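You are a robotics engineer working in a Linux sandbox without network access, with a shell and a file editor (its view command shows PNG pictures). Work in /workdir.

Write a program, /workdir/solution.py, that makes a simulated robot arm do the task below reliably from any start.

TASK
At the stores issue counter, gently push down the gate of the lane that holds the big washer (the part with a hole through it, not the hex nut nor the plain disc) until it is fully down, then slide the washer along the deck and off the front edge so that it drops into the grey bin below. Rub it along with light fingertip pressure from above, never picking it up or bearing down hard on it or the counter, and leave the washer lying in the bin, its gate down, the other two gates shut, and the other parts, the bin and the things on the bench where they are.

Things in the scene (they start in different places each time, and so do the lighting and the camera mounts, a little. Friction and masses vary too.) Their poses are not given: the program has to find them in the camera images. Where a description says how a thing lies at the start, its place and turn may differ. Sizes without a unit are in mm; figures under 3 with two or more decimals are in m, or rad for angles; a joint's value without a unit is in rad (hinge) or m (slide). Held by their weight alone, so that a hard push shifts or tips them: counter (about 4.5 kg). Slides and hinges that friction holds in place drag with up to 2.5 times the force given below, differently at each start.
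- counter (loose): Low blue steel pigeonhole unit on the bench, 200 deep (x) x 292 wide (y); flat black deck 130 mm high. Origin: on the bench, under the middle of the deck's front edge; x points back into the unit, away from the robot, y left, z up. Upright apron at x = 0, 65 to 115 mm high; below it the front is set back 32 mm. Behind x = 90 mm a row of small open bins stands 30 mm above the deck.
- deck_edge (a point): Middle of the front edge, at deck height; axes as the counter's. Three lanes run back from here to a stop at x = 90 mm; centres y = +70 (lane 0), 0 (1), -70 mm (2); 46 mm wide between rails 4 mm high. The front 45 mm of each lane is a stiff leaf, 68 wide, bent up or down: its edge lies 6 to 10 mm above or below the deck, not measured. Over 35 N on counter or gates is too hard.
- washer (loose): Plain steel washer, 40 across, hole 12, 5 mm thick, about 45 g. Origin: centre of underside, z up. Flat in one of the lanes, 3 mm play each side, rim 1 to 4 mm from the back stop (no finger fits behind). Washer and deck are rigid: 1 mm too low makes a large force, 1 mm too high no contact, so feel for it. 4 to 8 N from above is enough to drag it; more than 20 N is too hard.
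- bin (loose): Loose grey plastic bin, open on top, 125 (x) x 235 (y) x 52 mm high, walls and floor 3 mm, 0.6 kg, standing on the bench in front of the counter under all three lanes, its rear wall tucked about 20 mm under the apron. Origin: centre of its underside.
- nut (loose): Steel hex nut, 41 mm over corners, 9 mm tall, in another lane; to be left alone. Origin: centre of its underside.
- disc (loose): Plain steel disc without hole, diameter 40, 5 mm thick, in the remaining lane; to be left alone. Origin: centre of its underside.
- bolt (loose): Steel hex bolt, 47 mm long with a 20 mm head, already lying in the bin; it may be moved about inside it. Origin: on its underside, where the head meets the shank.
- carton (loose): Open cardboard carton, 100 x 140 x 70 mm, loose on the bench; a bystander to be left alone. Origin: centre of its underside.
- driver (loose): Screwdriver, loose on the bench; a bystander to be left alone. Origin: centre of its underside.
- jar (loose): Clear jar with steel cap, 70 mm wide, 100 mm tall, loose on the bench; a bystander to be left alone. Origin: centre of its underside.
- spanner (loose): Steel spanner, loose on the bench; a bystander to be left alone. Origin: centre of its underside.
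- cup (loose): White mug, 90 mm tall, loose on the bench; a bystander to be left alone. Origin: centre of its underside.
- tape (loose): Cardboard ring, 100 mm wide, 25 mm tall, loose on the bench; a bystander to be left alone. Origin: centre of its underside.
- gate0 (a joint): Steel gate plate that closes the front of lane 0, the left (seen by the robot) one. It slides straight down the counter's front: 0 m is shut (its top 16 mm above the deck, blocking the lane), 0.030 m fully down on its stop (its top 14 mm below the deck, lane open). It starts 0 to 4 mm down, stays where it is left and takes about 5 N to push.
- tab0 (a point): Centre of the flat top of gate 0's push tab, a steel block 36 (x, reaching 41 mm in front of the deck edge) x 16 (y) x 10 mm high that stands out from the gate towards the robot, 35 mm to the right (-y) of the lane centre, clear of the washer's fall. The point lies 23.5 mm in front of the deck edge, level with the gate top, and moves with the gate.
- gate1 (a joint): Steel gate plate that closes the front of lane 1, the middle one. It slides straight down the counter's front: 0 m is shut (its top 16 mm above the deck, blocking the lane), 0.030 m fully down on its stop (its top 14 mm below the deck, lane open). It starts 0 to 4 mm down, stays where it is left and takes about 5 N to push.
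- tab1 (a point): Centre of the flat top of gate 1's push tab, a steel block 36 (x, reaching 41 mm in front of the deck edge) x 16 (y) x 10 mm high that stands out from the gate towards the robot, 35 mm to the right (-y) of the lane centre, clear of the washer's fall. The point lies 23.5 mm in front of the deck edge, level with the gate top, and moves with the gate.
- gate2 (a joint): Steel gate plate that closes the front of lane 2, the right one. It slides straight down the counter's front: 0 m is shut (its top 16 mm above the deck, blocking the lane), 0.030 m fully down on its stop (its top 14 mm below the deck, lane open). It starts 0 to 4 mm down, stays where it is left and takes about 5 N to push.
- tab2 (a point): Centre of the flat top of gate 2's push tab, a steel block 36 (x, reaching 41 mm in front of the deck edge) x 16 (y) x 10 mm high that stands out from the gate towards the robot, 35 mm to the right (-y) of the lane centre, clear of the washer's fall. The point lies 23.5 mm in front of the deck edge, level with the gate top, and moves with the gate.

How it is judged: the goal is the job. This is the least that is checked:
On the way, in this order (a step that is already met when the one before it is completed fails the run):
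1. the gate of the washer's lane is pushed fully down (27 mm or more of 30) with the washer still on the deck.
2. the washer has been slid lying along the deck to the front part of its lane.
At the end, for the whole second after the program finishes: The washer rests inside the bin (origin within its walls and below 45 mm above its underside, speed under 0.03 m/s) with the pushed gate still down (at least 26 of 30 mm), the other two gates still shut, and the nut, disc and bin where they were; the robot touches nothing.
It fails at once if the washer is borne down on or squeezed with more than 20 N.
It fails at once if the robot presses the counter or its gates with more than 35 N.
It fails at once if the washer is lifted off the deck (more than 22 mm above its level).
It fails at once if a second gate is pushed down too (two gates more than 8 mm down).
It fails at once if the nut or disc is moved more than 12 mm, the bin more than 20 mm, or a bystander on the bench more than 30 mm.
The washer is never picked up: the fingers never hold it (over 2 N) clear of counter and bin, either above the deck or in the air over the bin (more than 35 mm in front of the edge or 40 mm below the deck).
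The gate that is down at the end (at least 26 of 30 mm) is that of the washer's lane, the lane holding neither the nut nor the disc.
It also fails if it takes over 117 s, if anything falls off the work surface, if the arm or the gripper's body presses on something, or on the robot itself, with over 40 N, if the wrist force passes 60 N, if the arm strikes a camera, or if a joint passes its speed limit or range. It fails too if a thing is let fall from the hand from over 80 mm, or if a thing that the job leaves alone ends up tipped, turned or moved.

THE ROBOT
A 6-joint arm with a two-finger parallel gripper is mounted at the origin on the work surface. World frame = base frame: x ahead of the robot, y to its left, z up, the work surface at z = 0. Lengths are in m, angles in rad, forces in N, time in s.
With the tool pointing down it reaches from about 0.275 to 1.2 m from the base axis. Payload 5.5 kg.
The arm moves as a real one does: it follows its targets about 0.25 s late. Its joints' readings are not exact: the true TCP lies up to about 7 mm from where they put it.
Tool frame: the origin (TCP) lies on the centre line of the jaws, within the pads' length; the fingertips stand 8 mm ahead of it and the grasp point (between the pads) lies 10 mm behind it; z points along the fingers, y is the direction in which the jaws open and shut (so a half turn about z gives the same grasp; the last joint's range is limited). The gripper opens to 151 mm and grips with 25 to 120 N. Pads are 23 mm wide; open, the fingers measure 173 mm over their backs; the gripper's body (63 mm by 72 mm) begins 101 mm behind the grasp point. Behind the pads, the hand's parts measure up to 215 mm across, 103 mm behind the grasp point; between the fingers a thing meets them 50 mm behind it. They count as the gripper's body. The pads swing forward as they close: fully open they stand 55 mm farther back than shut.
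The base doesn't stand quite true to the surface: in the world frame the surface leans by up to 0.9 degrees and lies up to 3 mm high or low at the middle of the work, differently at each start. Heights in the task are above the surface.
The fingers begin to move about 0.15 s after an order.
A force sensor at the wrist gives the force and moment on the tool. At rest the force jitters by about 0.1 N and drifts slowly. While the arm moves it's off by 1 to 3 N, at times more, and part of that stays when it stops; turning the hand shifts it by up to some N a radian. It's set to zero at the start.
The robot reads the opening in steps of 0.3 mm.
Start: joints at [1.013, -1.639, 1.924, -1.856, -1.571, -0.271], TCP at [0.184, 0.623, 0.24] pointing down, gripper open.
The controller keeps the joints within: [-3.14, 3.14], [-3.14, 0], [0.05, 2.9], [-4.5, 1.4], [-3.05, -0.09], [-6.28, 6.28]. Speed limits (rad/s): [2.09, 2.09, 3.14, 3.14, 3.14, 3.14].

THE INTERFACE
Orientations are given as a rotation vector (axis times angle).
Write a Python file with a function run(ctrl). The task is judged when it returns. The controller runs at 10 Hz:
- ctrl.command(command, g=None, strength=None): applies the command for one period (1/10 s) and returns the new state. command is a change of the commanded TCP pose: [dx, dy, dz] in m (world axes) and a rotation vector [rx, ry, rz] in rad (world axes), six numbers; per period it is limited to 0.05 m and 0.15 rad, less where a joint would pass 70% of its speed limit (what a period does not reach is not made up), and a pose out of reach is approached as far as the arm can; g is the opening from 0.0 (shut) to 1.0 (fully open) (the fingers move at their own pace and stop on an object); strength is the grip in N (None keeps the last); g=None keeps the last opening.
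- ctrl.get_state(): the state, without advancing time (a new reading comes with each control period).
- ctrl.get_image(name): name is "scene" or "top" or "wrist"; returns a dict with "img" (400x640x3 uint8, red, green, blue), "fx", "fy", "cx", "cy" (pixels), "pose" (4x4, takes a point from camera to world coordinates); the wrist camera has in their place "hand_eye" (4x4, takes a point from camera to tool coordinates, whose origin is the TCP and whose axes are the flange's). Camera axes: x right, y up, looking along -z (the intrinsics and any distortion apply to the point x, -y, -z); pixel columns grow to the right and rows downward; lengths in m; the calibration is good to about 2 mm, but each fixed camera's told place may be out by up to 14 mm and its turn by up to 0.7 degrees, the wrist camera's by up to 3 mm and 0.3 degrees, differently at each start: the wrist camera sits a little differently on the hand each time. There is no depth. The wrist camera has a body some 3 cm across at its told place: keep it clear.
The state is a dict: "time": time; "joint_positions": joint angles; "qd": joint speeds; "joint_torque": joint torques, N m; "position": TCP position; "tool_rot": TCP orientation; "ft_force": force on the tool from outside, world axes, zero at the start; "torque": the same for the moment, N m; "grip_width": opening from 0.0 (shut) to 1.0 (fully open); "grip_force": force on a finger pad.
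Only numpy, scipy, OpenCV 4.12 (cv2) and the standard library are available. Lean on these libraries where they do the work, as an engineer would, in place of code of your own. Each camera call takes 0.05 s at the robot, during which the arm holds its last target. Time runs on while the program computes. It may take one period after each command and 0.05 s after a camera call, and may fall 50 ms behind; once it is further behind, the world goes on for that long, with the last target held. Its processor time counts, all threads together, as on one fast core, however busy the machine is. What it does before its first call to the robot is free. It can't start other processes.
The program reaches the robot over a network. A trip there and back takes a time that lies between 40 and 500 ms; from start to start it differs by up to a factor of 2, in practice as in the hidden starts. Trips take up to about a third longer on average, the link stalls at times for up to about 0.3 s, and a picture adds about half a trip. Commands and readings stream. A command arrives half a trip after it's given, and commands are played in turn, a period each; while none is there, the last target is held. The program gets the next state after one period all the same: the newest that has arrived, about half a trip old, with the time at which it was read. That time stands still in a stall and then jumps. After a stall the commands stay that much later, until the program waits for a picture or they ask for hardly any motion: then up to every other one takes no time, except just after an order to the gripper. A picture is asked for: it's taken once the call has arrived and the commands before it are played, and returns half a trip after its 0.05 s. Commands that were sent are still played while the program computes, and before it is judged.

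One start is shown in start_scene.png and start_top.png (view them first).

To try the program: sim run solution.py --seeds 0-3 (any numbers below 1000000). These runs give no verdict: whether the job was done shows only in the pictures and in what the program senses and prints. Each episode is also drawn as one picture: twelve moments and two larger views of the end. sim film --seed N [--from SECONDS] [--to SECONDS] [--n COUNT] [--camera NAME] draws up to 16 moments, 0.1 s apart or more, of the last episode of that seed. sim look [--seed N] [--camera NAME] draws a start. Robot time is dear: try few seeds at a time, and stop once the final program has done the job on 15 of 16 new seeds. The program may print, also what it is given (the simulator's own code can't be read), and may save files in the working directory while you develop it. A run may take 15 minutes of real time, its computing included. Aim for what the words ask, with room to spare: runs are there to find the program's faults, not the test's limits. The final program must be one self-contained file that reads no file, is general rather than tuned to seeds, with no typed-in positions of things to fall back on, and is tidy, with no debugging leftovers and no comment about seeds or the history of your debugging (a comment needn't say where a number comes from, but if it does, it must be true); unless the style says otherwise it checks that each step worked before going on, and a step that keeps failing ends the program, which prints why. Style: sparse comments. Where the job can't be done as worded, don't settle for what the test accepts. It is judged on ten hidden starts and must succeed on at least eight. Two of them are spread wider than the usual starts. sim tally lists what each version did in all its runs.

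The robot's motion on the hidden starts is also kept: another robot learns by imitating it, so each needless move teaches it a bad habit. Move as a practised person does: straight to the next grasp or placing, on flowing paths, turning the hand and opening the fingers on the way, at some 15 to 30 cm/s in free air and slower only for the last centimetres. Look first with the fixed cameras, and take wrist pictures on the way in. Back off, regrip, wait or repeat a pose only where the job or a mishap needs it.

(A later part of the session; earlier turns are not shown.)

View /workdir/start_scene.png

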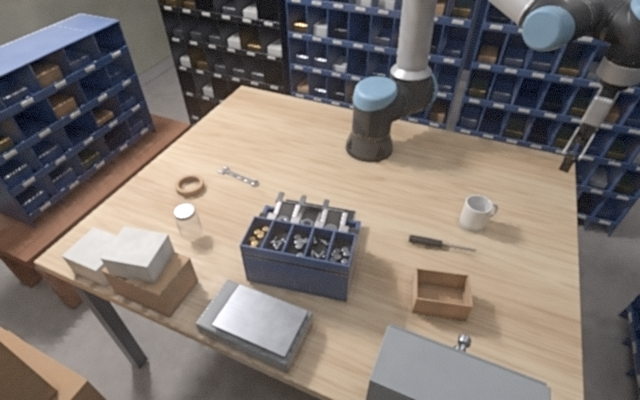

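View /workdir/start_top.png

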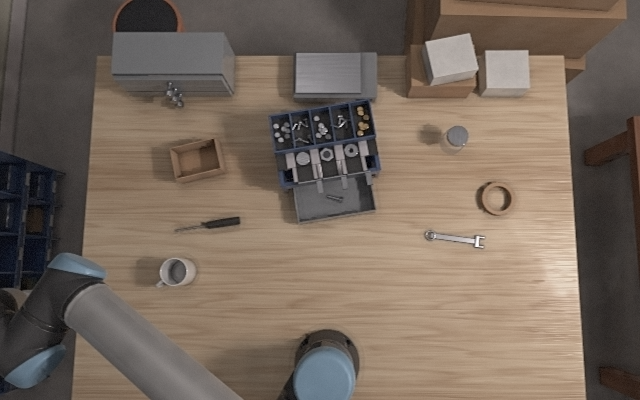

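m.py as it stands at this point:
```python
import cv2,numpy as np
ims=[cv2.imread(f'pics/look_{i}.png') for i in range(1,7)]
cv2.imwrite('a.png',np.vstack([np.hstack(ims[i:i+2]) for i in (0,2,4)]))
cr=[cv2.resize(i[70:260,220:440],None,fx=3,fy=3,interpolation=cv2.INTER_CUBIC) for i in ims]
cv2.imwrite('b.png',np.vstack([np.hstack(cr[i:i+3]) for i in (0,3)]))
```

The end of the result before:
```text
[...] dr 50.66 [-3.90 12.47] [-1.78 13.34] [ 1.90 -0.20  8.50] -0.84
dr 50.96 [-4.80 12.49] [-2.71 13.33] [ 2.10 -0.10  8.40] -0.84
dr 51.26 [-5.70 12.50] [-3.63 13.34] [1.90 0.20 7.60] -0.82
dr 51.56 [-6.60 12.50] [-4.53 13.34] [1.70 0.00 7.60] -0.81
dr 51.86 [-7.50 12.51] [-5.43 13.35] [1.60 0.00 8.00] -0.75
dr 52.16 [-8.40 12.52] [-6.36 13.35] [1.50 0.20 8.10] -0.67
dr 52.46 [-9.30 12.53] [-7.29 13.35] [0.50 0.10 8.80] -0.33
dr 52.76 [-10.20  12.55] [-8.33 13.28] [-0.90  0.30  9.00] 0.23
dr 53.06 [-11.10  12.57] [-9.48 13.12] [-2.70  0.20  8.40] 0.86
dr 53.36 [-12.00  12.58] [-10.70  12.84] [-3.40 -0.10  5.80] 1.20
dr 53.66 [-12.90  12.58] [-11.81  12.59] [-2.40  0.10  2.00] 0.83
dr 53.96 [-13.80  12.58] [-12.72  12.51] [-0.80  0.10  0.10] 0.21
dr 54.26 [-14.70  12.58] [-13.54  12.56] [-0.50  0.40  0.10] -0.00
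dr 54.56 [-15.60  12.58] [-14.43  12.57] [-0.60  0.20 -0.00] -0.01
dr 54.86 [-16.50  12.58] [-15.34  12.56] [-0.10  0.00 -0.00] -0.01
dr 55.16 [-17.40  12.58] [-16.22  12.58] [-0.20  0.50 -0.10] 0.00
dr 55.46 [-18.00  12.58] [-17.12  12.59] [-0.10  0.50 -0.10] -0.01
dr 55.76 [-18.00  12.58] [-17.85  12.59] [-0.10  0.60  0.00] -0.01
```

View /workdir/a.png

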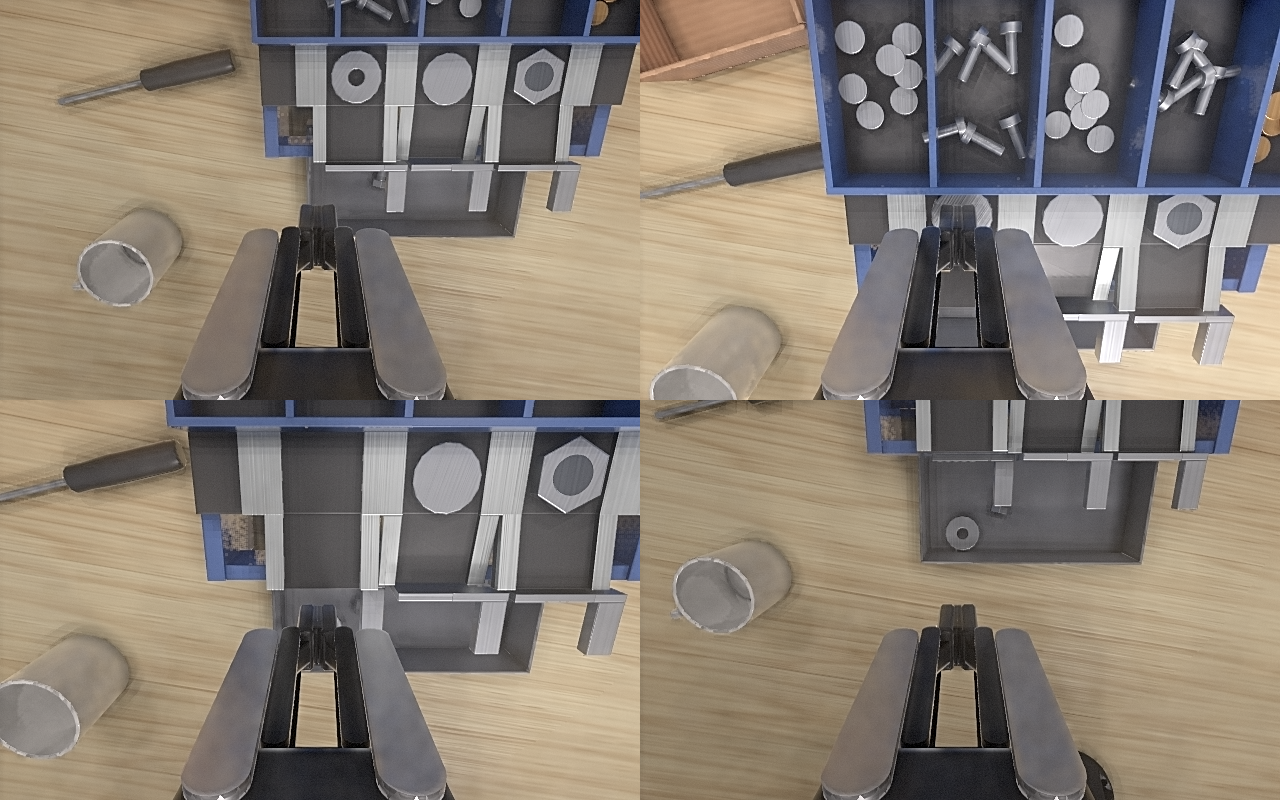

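```bash
cd /workdir; cat > solution.py <<'E'
"""Push down the gate of the washer's lane, then rub the washer off the deck into the bin.

Counter coordinates have their origin at the middle of the deck's front edge:
x back, y left, z up. Hand positions are those of the shut fingertips.
"""
import cv2
import numpy as np
from scipy.interpolate import BPoly
from scipy.ndimage import gaussian_filter1d, map_coordinates
from scipy.optimize import least_squares
from scipy.spatial.transform import Rotation

DT = 0.1
TRIES = 3
TIP = 0.008

DECK_HEIGHT = 0.130
LANES = (0.070, 0.0, -0.070)
LEAF_LENGTH, LEAF_BEND = 0.045, 0.010
PART_X, WASHER_TOP = 0.0675, 0.005
TAB_X, TAB_Y = -0.027, -0.035
GATE_STOP, GATE_MIN_TRAVEL, GATE_MAX_DRAG = -0.014, 0.026, 12.5
BIN_FLOOR = 0.003 - DECK_HEIGHT

# Viewpoints over the counter; the later ones get away from glare.
VIEWPOINTS = ((0.0, 0.09, 0.11), (0.02, 0.0, 0.13), (0.0, -0.05, 0.09))
RUB_FORCE = 6.5


class Failure(Exception):
    pass


# ---------------------------------------------------------------- vision

def transform(position, rotvec):
    T = np.eye(4)
    T[:3, :3] = Rotation.from_rotvec(rotvec).as_matrix()
    T[:3, 3] = position
    return T


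def project(shot, camera, points):
    q = (points - camera[:3, 3]) @ camera[:3, :3]
    return np.stack([shot["cx"] - shot["fx"] * q[..., 0] / q[..., 2],
                     shot["cy"] + shot["fy"] * q[..., 1] / q[..., 2]], -1)


def plan_view(shot, image, camera, xs, ys, z):
    """The image resampled on a level plane, rows along x and columns along y."""
    X, Y = np.meshgrid(xs, ys, indexing="ij")
    uv = project(shot, camera, np.dstack([X, Y, np.full_like(X, z)]))
    return cv2.remap(image, uv.astype(np.float32), None, cv2.INTER_LINEAR,
                     borderMode=cv2.BORDER_REPLICATE)


def best_match(image, template, method=cv2.TM_CCOEFF_NORMED):
    _, score, _, (col, row) = cv2.minMaxLoc(cv2.matchTemplate(image, template, method))
    return score, row, col


def log_red(shot):
    return np.log(shot["img"][..., 0].astype(np.float32) + 20)


def rim_template(yaw, res, half):
    """The blue rims of the five small bins at the back of the counter."""
    k = np.arange(-half, half + 1) * res
    U, V = np.meshgrid(k, k, indexing="ij")
    x, y = U * np.cos(yaw) + V * np.sin(yaw), V * np.cos(yaw) - U * np.sin(yaw)
    to_wall = np.minimum(abs(abs(x) - 0.053), abs(y / 0.0576 % 1 - 0.5) * 0.0576)
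    outside = np.maximum(abs(x) - 0.053, abs(y) - 0.144)
    return np.exp(-0.5 * (np.maximum(to_wall, outside) / 0.004) ** 2).astype(np.float32)


RIM_RES, RIM_HALF = 0.003, 60
RIMS = {yaw: rim_template(yaw, RIM_RES, RIM_HALF) for yaw in np.radians(np.arange(-40, 41, 2))}


def rough_counter(shot):
    """Counter frame from the top camera, or None."""
    rgb = shot["img"].astype(np.float32)
    blue = np.clip((rgb[..., 2] - rgb[..., 0]) / (rgb.sum(2) + 30), 0, 0.12)
    xs, ys = np.arange(0.25, 1.1, RIM_RES), np.arange(-0.65, 0.65, RIM_RES)
    view = plan_view(shot, blue, shot["pose"], xs, ys, DECK_HEIGHT + 0.03)
    _, row, col, yaw = max(best_match(view, rim, cv2.TM_CCOEFF) + (yaw,) for yaw, rim in RIMS.items())
    size = 2 * RIM_HALF + 1
    if best_match(view[row:row + size, col:col + size], RIMS[yaw])[0] < 0.35:
        return None
    centre = transform([xs[row + RIM_HALF], ys[col + RIM_HALF], DECK_HEIGHT], [0, 0, yaw])
    return centre @ transform([-0.145, 0, 0], [0, 0, 0])


def match_lanes(shot, camera):
    """Correction of the counter frame that lines up the bright rails and parts."""
    res, reach = 0.002, 20
    xs, ys = np.arange(0.004, 0.1, res), np.arange(-0.14, 0.141, res)
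    X, Y = np.meshgrid(xs, ys, indexing="ij")
    off_lane = np.min([abs(Y - y) for y in LANES], 0)
    rails = (off_lane > 0.023) & (X < 0.09) & (abs(Y) < np.where(X > LEAF_LENGTH, 0.117, 0.104))
    parts = np.hypot(X - PART_X, off_lane) < 0.02
    template = cv2.GaussianBlur((rails | parts).astype(np.float32), (0, 0), 0.8)
    wide = [a[0] + res * np.arange(-reach, len(a) + reach) for a in (xs, ys)]
    image, found = log_red(shot), []
    for yaw in np.radians([-3, -1.5, 0, 1.5, 3]):
        view = plan_view(shot, image, transform([0, 0, 0], [0, 0, -yaw]) @ camera, *wide, 0.004)
        found.append(best_match(view, template) + (yaw,))
    _, row, col, yaw = max(found)
    shift = [(row - reach) * res, (col - reach) * res, 0]
    return transform([0, 0, 0], [0, 0, yaw]) @ transform(shift, [0, 0, 0])


def deck_edges():
    """Points on the counter's fixed edges, with normals towards the brighter side."""
    edges = []
    for s in (1, -1):
        edges += [((0.048, y + s * 0.023, 0.004), (0.082, y + s * 0.023, 0.004), (0, s, 0)) for y in LANES]
        edges += [((0.048, s * 0.117, 0.004), (0.082, s * 0.117, 0.004), (0, -s, 0)),
                  ((0.045, s * 0.107, 0.004), (0.045, s * 0.115, 0.004), (1, 0, 0)),
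                  ((0.0, s * 0.122, -0.015), (0.0, s * 0.142, -0.015), (-1, 0, 0))]
    points = np.vstack([np.linspace(a, b, 9) for a, b, _ in edges])
    return points, np.repeat([n for _, _, n in edges], 9, 0).astype(float)


def find_edges(shot, image, camera, points, normals, reach):
    """Pixels of the strongest rise in brightness along each normal, and which are usable."""
    t = np.arange(-reach, reach, 0.0002)
    uv = project(shot, camera, points[:, None] + t[:, None] * normals[:, None])
    profile = map_coordinates(image, [uv[..., 1], uv[..., 0]], order=1, cval=np.nan)
    rise = gaussian_filter1d(profile, 2, axis=1, order=1)
    usable = np.isfinite(rise).all(1)
    rise = np.nan_to_num(rise)
    near_peak = abs(t - t[rise.argmax(1), None]) < 0.0012
    weight = np.clip(rise - 0.6 * rise.max(1, keepdims=True), 0, None) * near_peak
    offset = weight @ t / (weight.sum(1) + 1e-12)
    return project(shot, camera, points + offset[:, None] * normals), usable & (rise.max(1) > 0.02)


def fit_counter(shot, camera):
    """Correction (x, y, z, yaw) of the counter frame from a wrist picture, or None."""
    image = log_red(shot)
    points, normals = deck_edges()
    fix = match_lanes(shot, camera)

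    def misfit(q):
        seen_from = np.linalg.inv(fix @ transform(q[:3], [0, 0, q[3]])) @ camera
        model = project(shot, seen_from, points)
        along = project(shot, seen_from, points + 0.001 * np.cross(normals, [0, 0, 1])) - model
        gap = pixels - model
        across = gap[:, 0] * along[:, 1] - gap[:, 1] * along[:, 0]
        return usable * across / np.linalg.norm(along, axis=1)

    for reach in (0.007, 0.004, 0.0025):
        pixels, usable = find_edges(shot, image, np.linalg.inv(fix) @ camera, points, normals, reach)
        fit = least_squares(misfit, np.zeros(4), loss="soft_l1", f_scale=0.5, x_scale=[1, 1, 1, 10])
        fix = fix @ transform(fit.x[:3], [0, 0, fit.x[3]])
    good = usable & (abs(fit.fun) < 1.2)
    crosswise = normals[:, 0] != 0
    if good[~crosswise].mean() < 0.6 or good[crosswise].mean() < 0.35:
        return None
    return fix


def find_part(shot, camera, x_range, y_range, z):
    """The most washer-like spot in a region: (x, y), shape score, contrast of its hole."""
    res, half = 0.001, 22
    k = np.arange(-half, half + 1) * res
    r = np.hypot(*np.meshgrid(k, k))
    xs, ys = (np.arange(a - half * res, b + (half + 0.5) * res, res) for a, b in (x_range, y_range))
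    view = plan_view(shot, shot["img"].mean(2).astype(np.float32), camera, xs, ys, z)
    ring = cv2.GaussianBlur(((r > 0.006) & (r < 0.02)).astype(np.float32), (0, 0), 0.7)
    scores = cv2.matchTemplate(view, ring, cv2.TM_CCOEFF_NORMED, mask=(r < 0.0225).astype(np.float32))
    _, score, _, (col, row) = cv2.minMaxLoc(np.nan_to_num(scores, posinf=0, neginf=0))
    patch = view[row:row + len(k), col:col + len(k)]
    hole, beside = np.median(patch[r < 0.004]), np.median(patch[(r > 0.0075) & (r < 0.0095)])
    face = np.median(patch[(r > 0.013) & (r < 0.017)])
    return np.array([xs[row + half], ys[col + half]]), score, (beside - hole) / (face + 1)


def washer_lane(shot, camera):
    """(lane centre, washer x and y) for the one part with a small through hole, or None."""
    parts = [find_part(shot, camera, (PART_X - 0.006, PART_X + 0.006), (y - 0.005, y + 0.005), WASHER_TOP)
             for y in LANES]
    contrast = np.array([part[2] for part in parts])
    second, best = np.argsort(contrast)[1:]
    if contrast[best] < max(0.2, 2 * contrast[second]):
        return None
    return LANES[best], parts[best][0]


# ---------------------------------------------------------------- motion

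class Hand:
    """The shut hand, steered and read in counter coordinates."""

    def __init__(self, ctrl, frame):
        self.ctrl, self.frame = ctrl, frame
        self.state = ctrl.get_state()
        self.tcp = np.array(self.state["position"])
        self.rotation = Rotation.from_rotvec(self.state["tool_rot"])
        self.bias = np.zeros(3)

    def tip(self, tcp):
        return (tcp + self.rotation.apply([0, 0, TIP]) - self.frame[:3, 3]) @ self.frame[:3, :3]

    @property
    def target(self):
        return self.tip(self.tcp)

    @property
    def position(self):
        return self.tip(self.state["position"])

    @property
    def force(self):
        return (self.state["ft_force"] - self.bias) @ self.frame[:3, :3]

    def tare(self):
        self.bias = np.array(self.state["ft_force"])

    def step(self, move=(0, 0, 0), turn=(0, 0, 0)):
        rotation = Rotation.from_rotvec(turn) * self.rotation
        shift = self.frame[:3, :3] @ move + self.rotation.apply([0, 0, TIP]) - rotation.apply([0, 0, TIP])
        self.state = self.ctrl.command(np.r_[shift, turn], g=0.0)
        self.tcp, self.rotation = self.tcp + shift, rotation

    def glide(self, *points, speed=0.2, end_speed=0.0, pitch=0.0):
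        """Follow the Bezier curve from here through the control points, squaring up on the way."""
        curve = BPoly(np.array([self.target, *points])[:, None], [0, 1])(np.linspace(0, 1, 400))
        s = np.r_[0, np.cumsum(np.linalg.norm(np.diff(curve, axis=0), axis=1))]
        if s[-1] < 1e-4:
            return
        accel = 0.45
        v = np.minimum(speed, np.sqrt(np.minimum(2 * accel * s, end_speed ** 2 + 2 * accel * (s[-1] - s))))
        t = np.r_[0, np.cumsum(2 * np.diff(s) / (v[1:] + v[:-1] + 1e-9))]
        done = np.interp(np.linspace(0, t[-1], int(t[-1] / DT) + 2), t, s)
        path = np.column_stack([np.interp(done, s, axis) for axis in curve.T])
        goal = Rotation.from_matrix(self.frame[:3, :3]) * Rotation.from_euler("xy", [np.pi, -pitch])
        turn = (goal * self.rotation.inv()).as_rotvec()
        for move, share in zip(np.diff(path, axis=0), np.diff(done) / s[-1]):
            self.step(move, turn * share)

    def feel_down(self, force, lead, floor):
        """Sink until the force is felt. Keeping the target only `lead` below the measured
        height bounds the overshoot, however late the readings come."""
        while self.target[2] > floor:
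            if self.force[2] > force:
                return True
            ahead = self.position[2] - self.target[2]
            self.step([0, 0, -np.clip(lead - ahead, 0.00004, 0.0002)])
        return False

    def look(self):
        """A wrist picture and the camera's pose in counter coordinates."""
        for _ in range(3):
            self.step()
        shot = self.ctrl.get_image("wrist")
        self.state = self.ctrl.get_state()
        tool = transform(self.state["position"], self.state["tool_rot"])
        return shot, np.linalg.inv(self.frame) @ tool @ shot["hand_eye"]

    def lift(self):
        x, y, _ = self.target
        self.glide((x, y, 0.06))


# ---------------------------------------------------------------- the job

def find_counter(ctrl):
    for _ in range(TRIES):
        frame = rough_counter(ctrl.get_image("top"))
        if frame is not None:
            return frame
    raise Failure("the top camera does not show the counter")


def survey(hand):
    """Refine the counter frame with the wrist camera; returns the washer's lane and place."""
    for viewpoint in VIEWPOINTS:
        hand.glide(viewpoint, speed=0.28)
        shot, camera = hand.look()
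        fix = fit_counter(shot, camera)
        if fix is not None:
            hand.frame = hand.frame @ fix
            found = washer_lane(shot, np.linalg.inv(fix) @ camera)
            if found:
                return found
    raise Failure("could not make out the lanes and the washer")


def push_gate(hand, lane):
    """Push the tab down to its stop; returns the height of the stop, or None."""
    x, y, speed = TAB_X, lane + TAB_Y, 0.016
    hand.tare()
    hand.glide((x, y, 0.085), (x, y, 0.05), (x, y, 0.025), end_speed=speed)

    # Where the tab is met tells how far it can be pushed before the stop may come.
    slow_from, met, drag, samples = GATE_STOP + 0.007, None, GATE_MAX_DRAG, []
    while hand.target[2] > slow_from + 1e-6 or hand.position[2] > slow_from + 0.002:
        hand.step([0, 0, -np.clip(hand.target[2] - slow_from, 0, speed * DT)])
        if hand.force[2] > GATE_MAX_DRAG + 8:
            return None
        if hand.position[2] < 0.026:
            samples.append((hand.position[2], hand.force[2]))
        if met is None and hand.position[2] < 0.004 and len(samples) > 3:
            z, f = np.array(samples).T
            k = np.diff(f).argmax()
            if z[k] > 0.006 and np.median(f[k + 1:]) - np.median(f[:k + 1]) > 2:
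                met, drag = z[k], np.median(f[k + 1:])
                slow_from = max(met - GATE_MIN_TRAVEL + 0.0003, GATE_STOP - 0.002)
    if met is not None:
        drag = np.median([f for _, f in samples[-5:]])

    if not hand.feel_down(drag + 4, 0.0005 + drag / 30e3, GATE_STOP - 0.008):
        return None
    stop = hand.position[2]
    if met is not None and met - stop < GATE_MIN_TRAVEL - 0.001:
        return None
    print(f"gate on its stop at {1e3 * stop:.1f} mm, having slid at {drag:.1f} N")
    return stop


def open_gate(hand):
    """Returns the lane, the washer's place and the height of the deck."""
    for _ in range(TRIES):
        lane, washer = survey(hand)
        print(f"washer in lane {LANES.index(lane)}")
        stop = push_gate(hand, lane)
        if stop is not None:
            return lane, washer, stop - GATE_STOP
        print("the gate did not come to its stop")
        hand.lift()
    raise Failure("could not push the gate fully down")


def touch_washer(hand, washer, deck):
    x, y = washer[0] + 0.0015, washer[1]
    doubt = 0.003 + LEAF_BEND * np.clip((PART_X - 0.006 - washer[0]) / LEAF_LENGTH, 0, 1)
    top = deck + WASHER_TOP
    here = hand.target
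    rise = (here[0], here[1], max(here[2], 0.05))
    hand.glide(rise, rise, (x, y, 0.06), (x, y, 0.03), (x, y, top + doubt))
    for _ in range(20):
        if hand.position[2] - hand.target[2] < 0.001:
            break
        hand.step()
    hand.tare()
    return hand.feel_down(3.0, 0.0006, top - doubt - 0.001)


def rub_washer(hand, lane):
    """Draw the washer to the edge and over it, following the felt surface."""
    lowest = hand.position[2] - LEAF_BEND - 0.003
    press, slope, pace, felt, loads = 0.0007, 0.0, 0.0, [], []
    while hand.target[0] > -0.024:
        here, target, force = hand.position, hand.target, hand.force
        loads.append(force[2])
        if force[2] > 16 or np.hypot(*force[:2]) > 14:
            print("the washer is snagged")
            break
        if here[0] < -0.004 and max(loads[-2:]) < 1.5:
            break

        surface = here[2] + force[2] / 65e3
        if force[2] > 1.5:
            felt = [p for p in felt if p[0] < here[0] + 0.003] + [(here[0], surface)]
            xs, zs = np.array(felt).T
            if np.ptp(xs) > 0.0015:
                slope = np.clip(-np.polyfit(xs, zs, 1)[0], -0.25, 0.25)

        # Go on only a little past what has been felt, less if the load builds up.
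        reach = np.interp(force[2], [9, 13], [0.004, 0.002])
        pace = np.clip(reach - (here[0] - target[0]), 0.00005, min(pace + 0.0001, 0.0008))
        unfelt = max(here[0] - (target[0] - pace) - 0.001, 0)
        press = np.clip(press + 6e-6 * (RUB_FORCE - force[2]), 0.0004, 0.0014)
        z = max(surface + slope * unfelt - press, lowest)
        hand.step([-pace, 0.05 * (lane - target[1]), z - target[2]])
    print(f"rubbed to x = {1e3 * hand.position[0]:.0f} mm at {np.median(loads):.1f} N, "
          f"{max(loads):.1f} N at most")


def withdraw(hand, lane):
    """Rise clear, leaning back so that the wrist camera sees both the lane and the bin."""
    x, y, _ = hand.target
    hand.glide((x, y, 0.06), (-0.045, lane, 0.10), pitch=0.17)
    return hand.look()


def deliver(hand, lane, washer, deck):
    for _ in range(TRIES):
        if touch_washer(hand, washer, deck):
            rub_washer(hand, lane)
        else:
            print("did not feel the washer")
        shot, camera = withdraw(hand, lane)
        washer, shape, contrast = find_part(shot, camera, (0, PART_X + 0.004), (lane - 0.005, lane + 0.005),
                                            WASHER_TOP)
        if shape < 0.55 or contrast < 0.2:
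            _, shape, contrast = find_part(shot, camera, (-0.1, 0), (-0.11, 0.11), BIN_FLOOR + WASHER_TOP)
            print("lane empty; bin:", shape, contrast)
            return
        print("the washer is still on the deck")
    raise Failure("could not slide the washer off the deck")


def run(ctrl):
    try:
        hand = Hand(ctrl, find_counter(ctrl))
        deliver(hand, *open_gate(hand))
    except Failure as why:
        print("giving up:", why)
E
cat > wrap.py <<'E'

import pickle,time as _t
_run=run; _LOG=[]; _IM=[]
_step=Hand.step; _look=Hand.look
def _s(self,*a,**k):
    import sys
    _step(self,*a,**k); _LOG.append((sys._getframe(1).f_code.co_name,self.state['time'],self.target,self.position,self.force,self.state['torque']))
def _l(self):
    r=_look(self); _IM.append(r); return r
Hand.step=_s; Hand.look=_l
def run(ctrl):
    try: _run(ctrl)
    finally:
        n='d/r_%d.pkl'%(_t.time()*1000); print(n); pickle.dump(dict(L=_LOG,I=_IM),open(n,'wb'))
E
cat > t4.py <<'E'
import pickle,glob,cv2,numpy as np,time,solution as S
c=pickle.load(open(glob.glob('d/p0*')[0],'rb'))['top']
for i in range(1,7):
    c['img']=cv2.imread(f'pics/look_{i}.png')[...,::-1].copy();t=time.process_time();F=S.rough_counter(c);print(F[:2,3],np.degrees(np.arctan2(F[1,0],F[0,0])),time.process_time()-t)
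for f in sorted(glob.glob('d/p1*')):
    D=pickle.load(open(f,'rb'));x,y,yaw=D['c'];C=S.transform([x,y,.13],[0,0,yaw])
    for c,s in D['I'][0:3]:
        t=time.process_time()
        cam=np.linalg.inv(C)@S.transform(s['position'],s['tool_rot'])@c['hand_eye'];fx=S.fit_counter(c,cam)
        print((C@fx)[:3,3],S.washer_lane(c,np.linalg.inv(fx)@cam),time.process_time()-t)
E
python3 t4.py
```

```text
[0.44620288 0.16182101] 9.999999999999998 0.23016114599999993
[ 0.4801686 -0.0738528] -12.0 0.2098355930000002
[ 0.486 -0.017] 0.0 0.20816282100000016
[0.5461686 0.0101472] -12.0 0.20127522899999972
[0.50241113 0.0348199 ] 8.0 0.20621440200000007
[ 0.48608833 -0.07306043] 2.0 0.2030011260000002
[0.4640066  0.14677849 0.13401548] (0.07, array([0.0665, 0.07  ])) 0.13259617400000012
[0.46426528 0.14665752 0.13404398] (0.07, array([0.0665, 0.07  ])) 0.13010328699999985
[0.46427008 0.1469473  0.13374404] (0.07, array([0.0665, 0.07  ])) 0.1286815579999998
[ 0.49559708 -0.10834118  0.13281068] (0.0, array([6.45000000e-02, 2.42861287e-17])) 0.11913469100000018
[ 0.49579987 -0.10827984  0.13276981] (0.0, array([6.45000000e-02, 2.42861287e-17])) 0.11762962099999985
[ 0.49549295 -0.10805775  0.13254439] (0.0, array([6.45000000e-02, 2.42861287e-17])) 0.1246112629999998
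```

```bash
cd /workdir; cat solution.py wrap.py > dbg.py; sim run dbg.py --seeds 2-4
cat > plot.py <<'E'
import pickle,glob,cv2,numpy as np,sys
n=int(sys.argv[1]); rows=[]
for f in sorted(glob.glob('d/r_*'))[-n:]:
    D=pickle.load(open(f,'rb'));L=D['L']
    im=np.full((400,1000,3),255,np.uint8); t=np.array([l[1] for l in L]); X=t*1000/max(40,t[-1])
    tg,ps,F=[np.array([l[k] for l in L]) for k in (2,3,4)]
    for v in range(-10,30,5): cv2.line(im,(0,300-v*10),(1000,300-v*10),(220,220,220) if v else (0,0,0)); cv2.putText(im,str(v),(0,300-v*10),0,.4,(0,0,0))
    for v in range(0,int(max(40,t[-1])),5): x=int(v*1000/max(40,t[-1])); cv2.line(im,(x,0),(x,400),(220,220,220))
    for y,c in ((F[:,2]*10,(0,0,255)),(F[:,0]*10,(0,160,0)),(ps[:,2]*5000,(255,0,0)),(tg[:,2]*5000,(255,200,0)),(ps[:,0]*3000,(160,0,160))):
        cv2.polylines(im,[np.c_[X,np.clip(300-y,-5,405)].astype(np.int32)],False,c,1,cv2.LINE_AA)
    rows.append(np.hstack([im]+[cv2.resize(D['I'][k][0]['img'][:,60:580,::-1],(520,400)) for k in (0,-1)]))
cv2.imwrite('a.png',np.vstack(rows))
E
python3 plot.py 3
```

View /workdir/a.png

```text
seed 2: ran (33.79 s)
  peaks (forces smoothed over 0.04 s; joint_speed as a share of its limit): {'wrist_N': 12.52, 'joint_speed': 0.3}
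  printed:
    washer in lane 1
    gate on its stop at -13.9 mm, having slid at 4.7 N
    rubbed to x = -12 mm at 6.5 N, 8.1 N at most
    lane empty; bin: 0.3741014003753662 -0.029558731
    d/r_1799216685933.pkl
seed 3: ran (41.14 s)
  peaks (forces smoothed over 0.04 s; joint_speed as a share of its limit): {'wrist_N': 9.65, 'joint_speed': 0.3}
  printed:
    washer in lane 2
    gate on its stop at -16.7 mm, having slid at 3.7 N
    rubbed to x = -15 mm at 6.3 N, 8.8 N at most
    lane empty; bin: 0.4148252606391907 0.23518918
    d/r_1799216706695.pkl
seed 4: ran (38.1 s)
  peaks (forces smoothed over 0.04 s; joint_speed as a share of its limit): {'wrist_N': 14.79, 'joint_speed': 0.27}
  printed:
    washer in lane 0
    gate on its stop at -11.5 mm, having slid at 5.9 N
    rubbed to x = -16 mm at 6.2 N, 8.9 N at most
    lane empty; bin: 0.5038662552833557 0.19915392
    d/r_1799216705008.pkl
seed 2 drawn, picture: /workdir/pics/film_7_2.png
seed 3 drawn, picture: /workdir/pics/film_7_3.png
seed 4 drawn, picture: /workdir/pics/film_7_4.png
3 run
```

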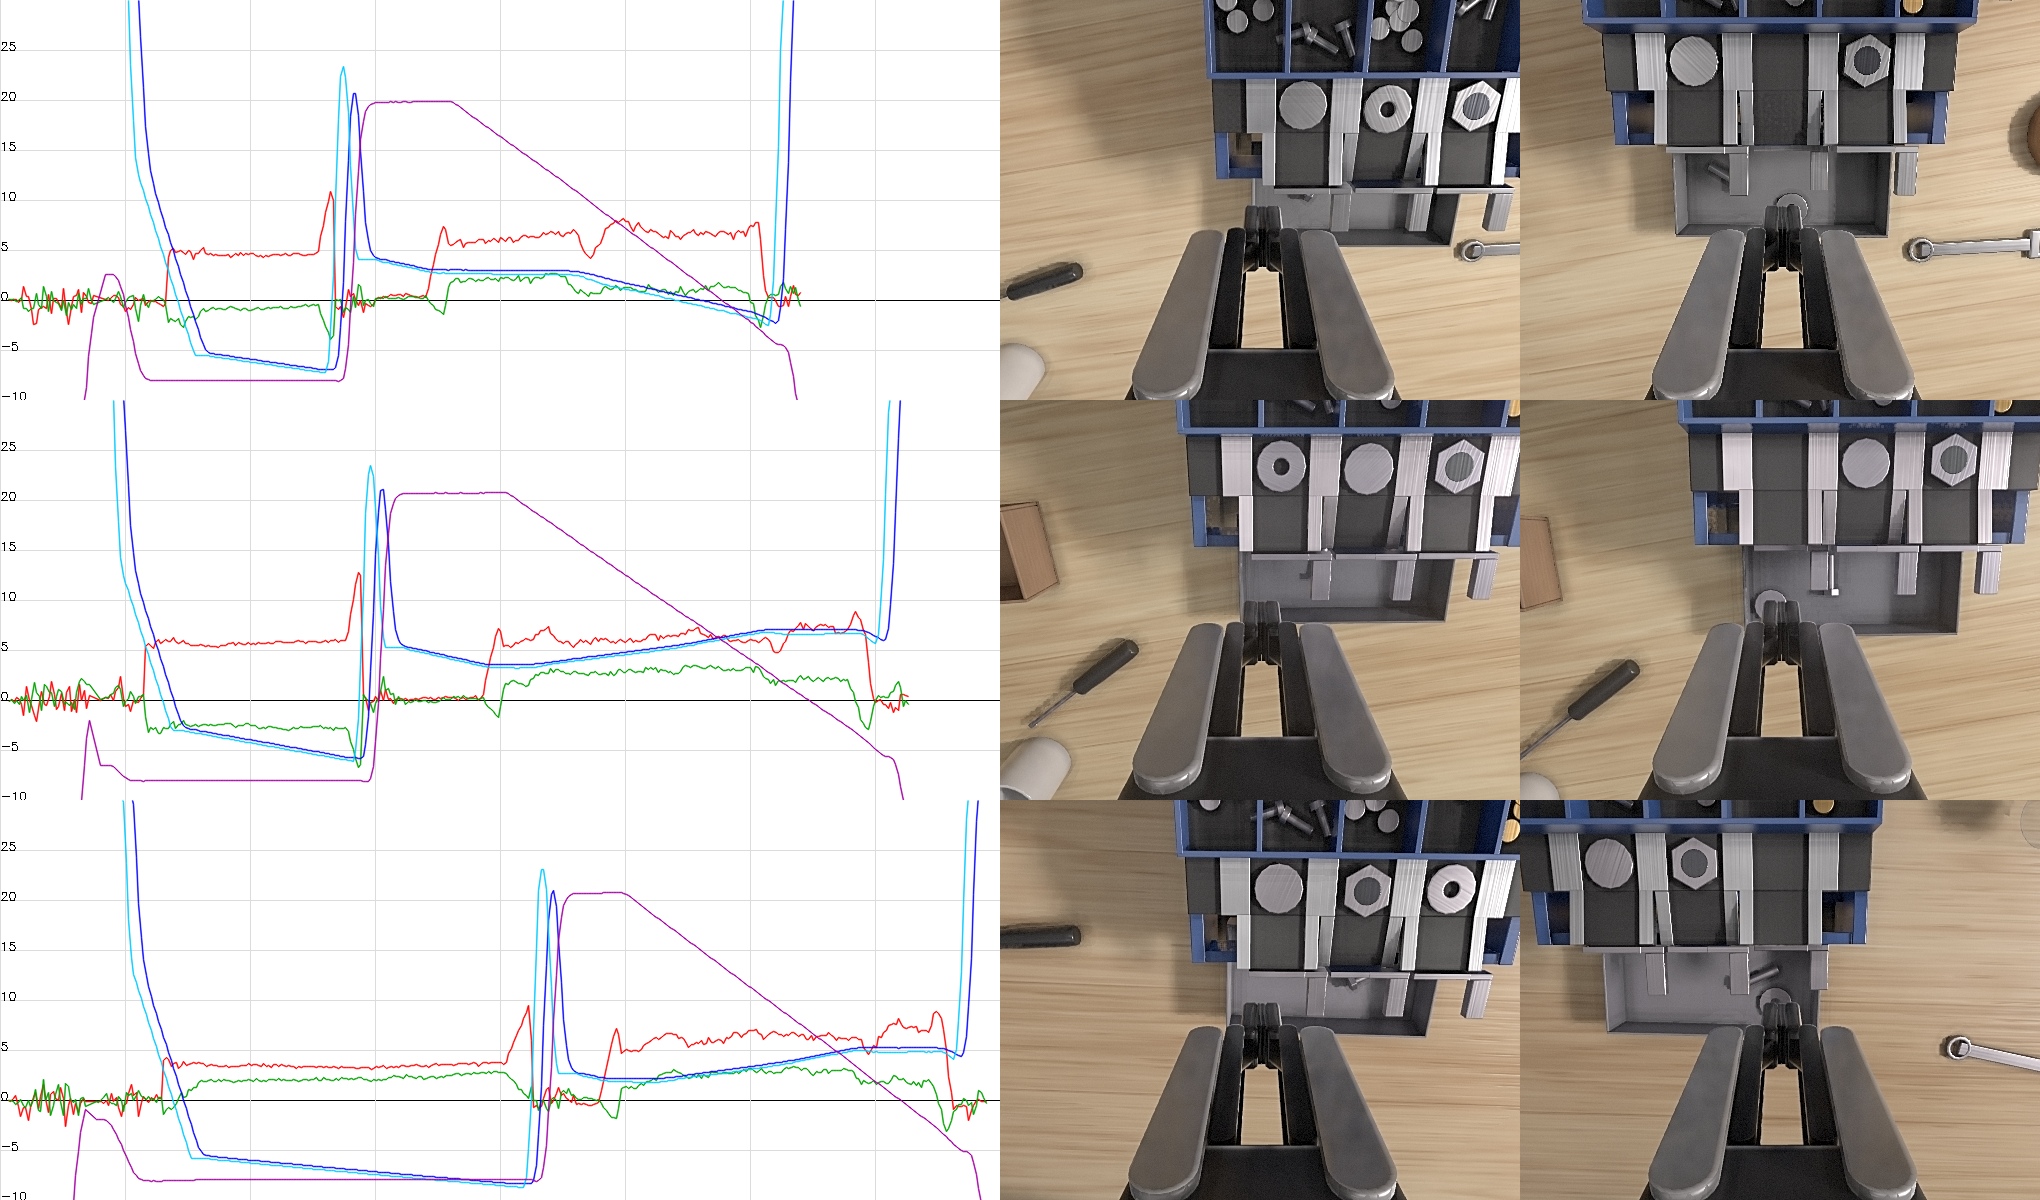

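```bash
cd /workdir; python3 - <<'E'
s=open('solution.py').read()
def R(a,b):
    global s
    assert a in s,a
    s=s.replace(a,b)
R("-np.clip(lead - ahead, 0.00004, 0.0002)","-np.clip(lead - ahead, 0.00006, 0.00018)")
R("0.0005 + drag / 30e3","0.0008 + drag / 20e3")
R("feel_down(3.0, 0.0006,","feel_down(2.5, 0.0008,")
R("[0.004, 0.002]","[0.0053, 0.0025]")
R("min(pace + 0.0001, 0.0008)","min(pace + 0.0001, 0.001)")
R(", end_speed=0.0, pitch=0.0)",", end_speed=0.0)")
R('Rotation.from_euler("xy", [np.pi, -pitch])','Rotation.from_rotvec([np.pi, 0, 0])')
R('''    """Rise clear, leaning back so that the wrist camera sees both the lane and the bin."""''','''    """Rise clear, to where the wrist camera sees both the lane and the bin."""''')
R("(-0.045, lane, 0.10), pitch=0.17)","(-0.05, lane, 0.12))")
R("def washer_lane(",'''def washer_in_bin(shot, camera):
    """Whether a circle of the washer's size shows on the bin floor, lighter or darker than it."""
    res, radius = 0.001, 20
    xs, ys = np.arange(-0.125, 0.01, res), np.arange(-0.14, 0.14, res)
    view = plan_view(shot, log_red(shot), camera, xs, ys, BIN_FLOOR + WASHER_TOP)
    gx, gy = np.gradient(cv2.GaussianBlur(view, (0, 0), 0.8))
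    edge = (gx + 1j * gy) ** 2 / (gx ** 2 + gy ** 2 + 0.01 ** 2)
    X, Y = np.mgrid[-radius - 2:radius + 3, -radius - 2:radius + 3]
    ring = np.exp(2j * np.arctan2(Y, X)) * (abs(np.hypot(X, Y) - radius) < 1.2)
    pair = [np.dstack([a.real, a.imag]).astype(np.float32) for a in (edge, ring / abs(ring).sum())]
    return best_match(*pair, cv2.TM_CCORR)


def washer_lane(''')
R('''            _, shape, contrast = find_part(shot, camera, (-0.1, 0), (-0.11, 0.11), BIN_FLOOR + WASHER_TOP)
            print("lane empty; bin:", shape, contrast)''','''            print("lane empty; bin:", shape, contrast, washer_in_bin(shot, camera))''')
open('solution.py','w').write(s)
E
cat solution.py wrap.py > dbg.py; sim run dbg.py --seeds 5-8; python3 plot.py 4
```

View /workdir/a.png

```text
seed 5: ran (26.81 s)
  peaks (forces smoothed over 0.04 s; joint_speed as a share of its limit): {'wrist_N': 15.99, 'joint_speed': 0.29}
  printed:
    washer in lane 0
    gate on its stop at -11.6 mm, having slid at 4.5 N
    rubbed to x = -17 mm at 6.1 N, 8.1 N at most
    lane empty; bin: 0.41409948468208313 -0.0068250066 (0.7557874321937561, 52, 216)
    d/r_1799216853515.pkl
seed 6: ran (33.12 s)
  peaks (forces smoothed over 0.04 s; joint_speed as a share of its limit): {'wrist_N': 25.84, 'joint_speed': 0.31}
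  printed:
    washer in lane 0
    gate on its stop at -15.2 mm, having slid at 8.9 N
    rubbed to x = -14 mm at 6.2 N, 8.5 N at most
    lane empty; bin: 0.44820383191108704 -0.0072432803 (0.8120243549346924, 18, 182)
    d/r_1799216883006.pkl
seed 7: ran (28.23 s)
  peaks (forces smoothed over 0.04 s; joint_speed as a share of its limit): {'wrist_N': 16.25, 'joint_speed': 0.27}
  printed:
    washer in lane 2
    gate on its stop at -15.7 mm, having slid at 5.2 N
    rubbed to x = -15 mm at 6.0 N, 9.2 N at most
    lane empty; bin: 0.46701133251190186 0.0016635356 (0.5169222950935364, 52, 71)
    d/r_1799216862720.pkl
seed 8: ran (29.24 s)
  peaks (forces smoothed over 0.04 s; joint_speed as a share of its limit): {'wrist_N': 19.25, 'joint_speed': 0.25}
  printed:
    washer in lane 1
    gate on its stop at -15.0 mm, having slid at 6.1 N
    rubbed to x = -14 mm at 6.4 N, 9.3 N at most
    lane empty; bin: 0.48026812076568604 -0.0079458915 (0.5720890760421753, 46, 180)
    d/r_1799216864366.pkl
seed 5 drawn, picture: /workdir/pics/film_11_5.png
seed 6 drawn, picture: /workdir/pics/film_11_6.png
seed 7 drawn, picture: /workdir/pics/film_11_7.png
seed 8 drawn, picture: /workdir/pics/film_11_8.png
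4 run
```

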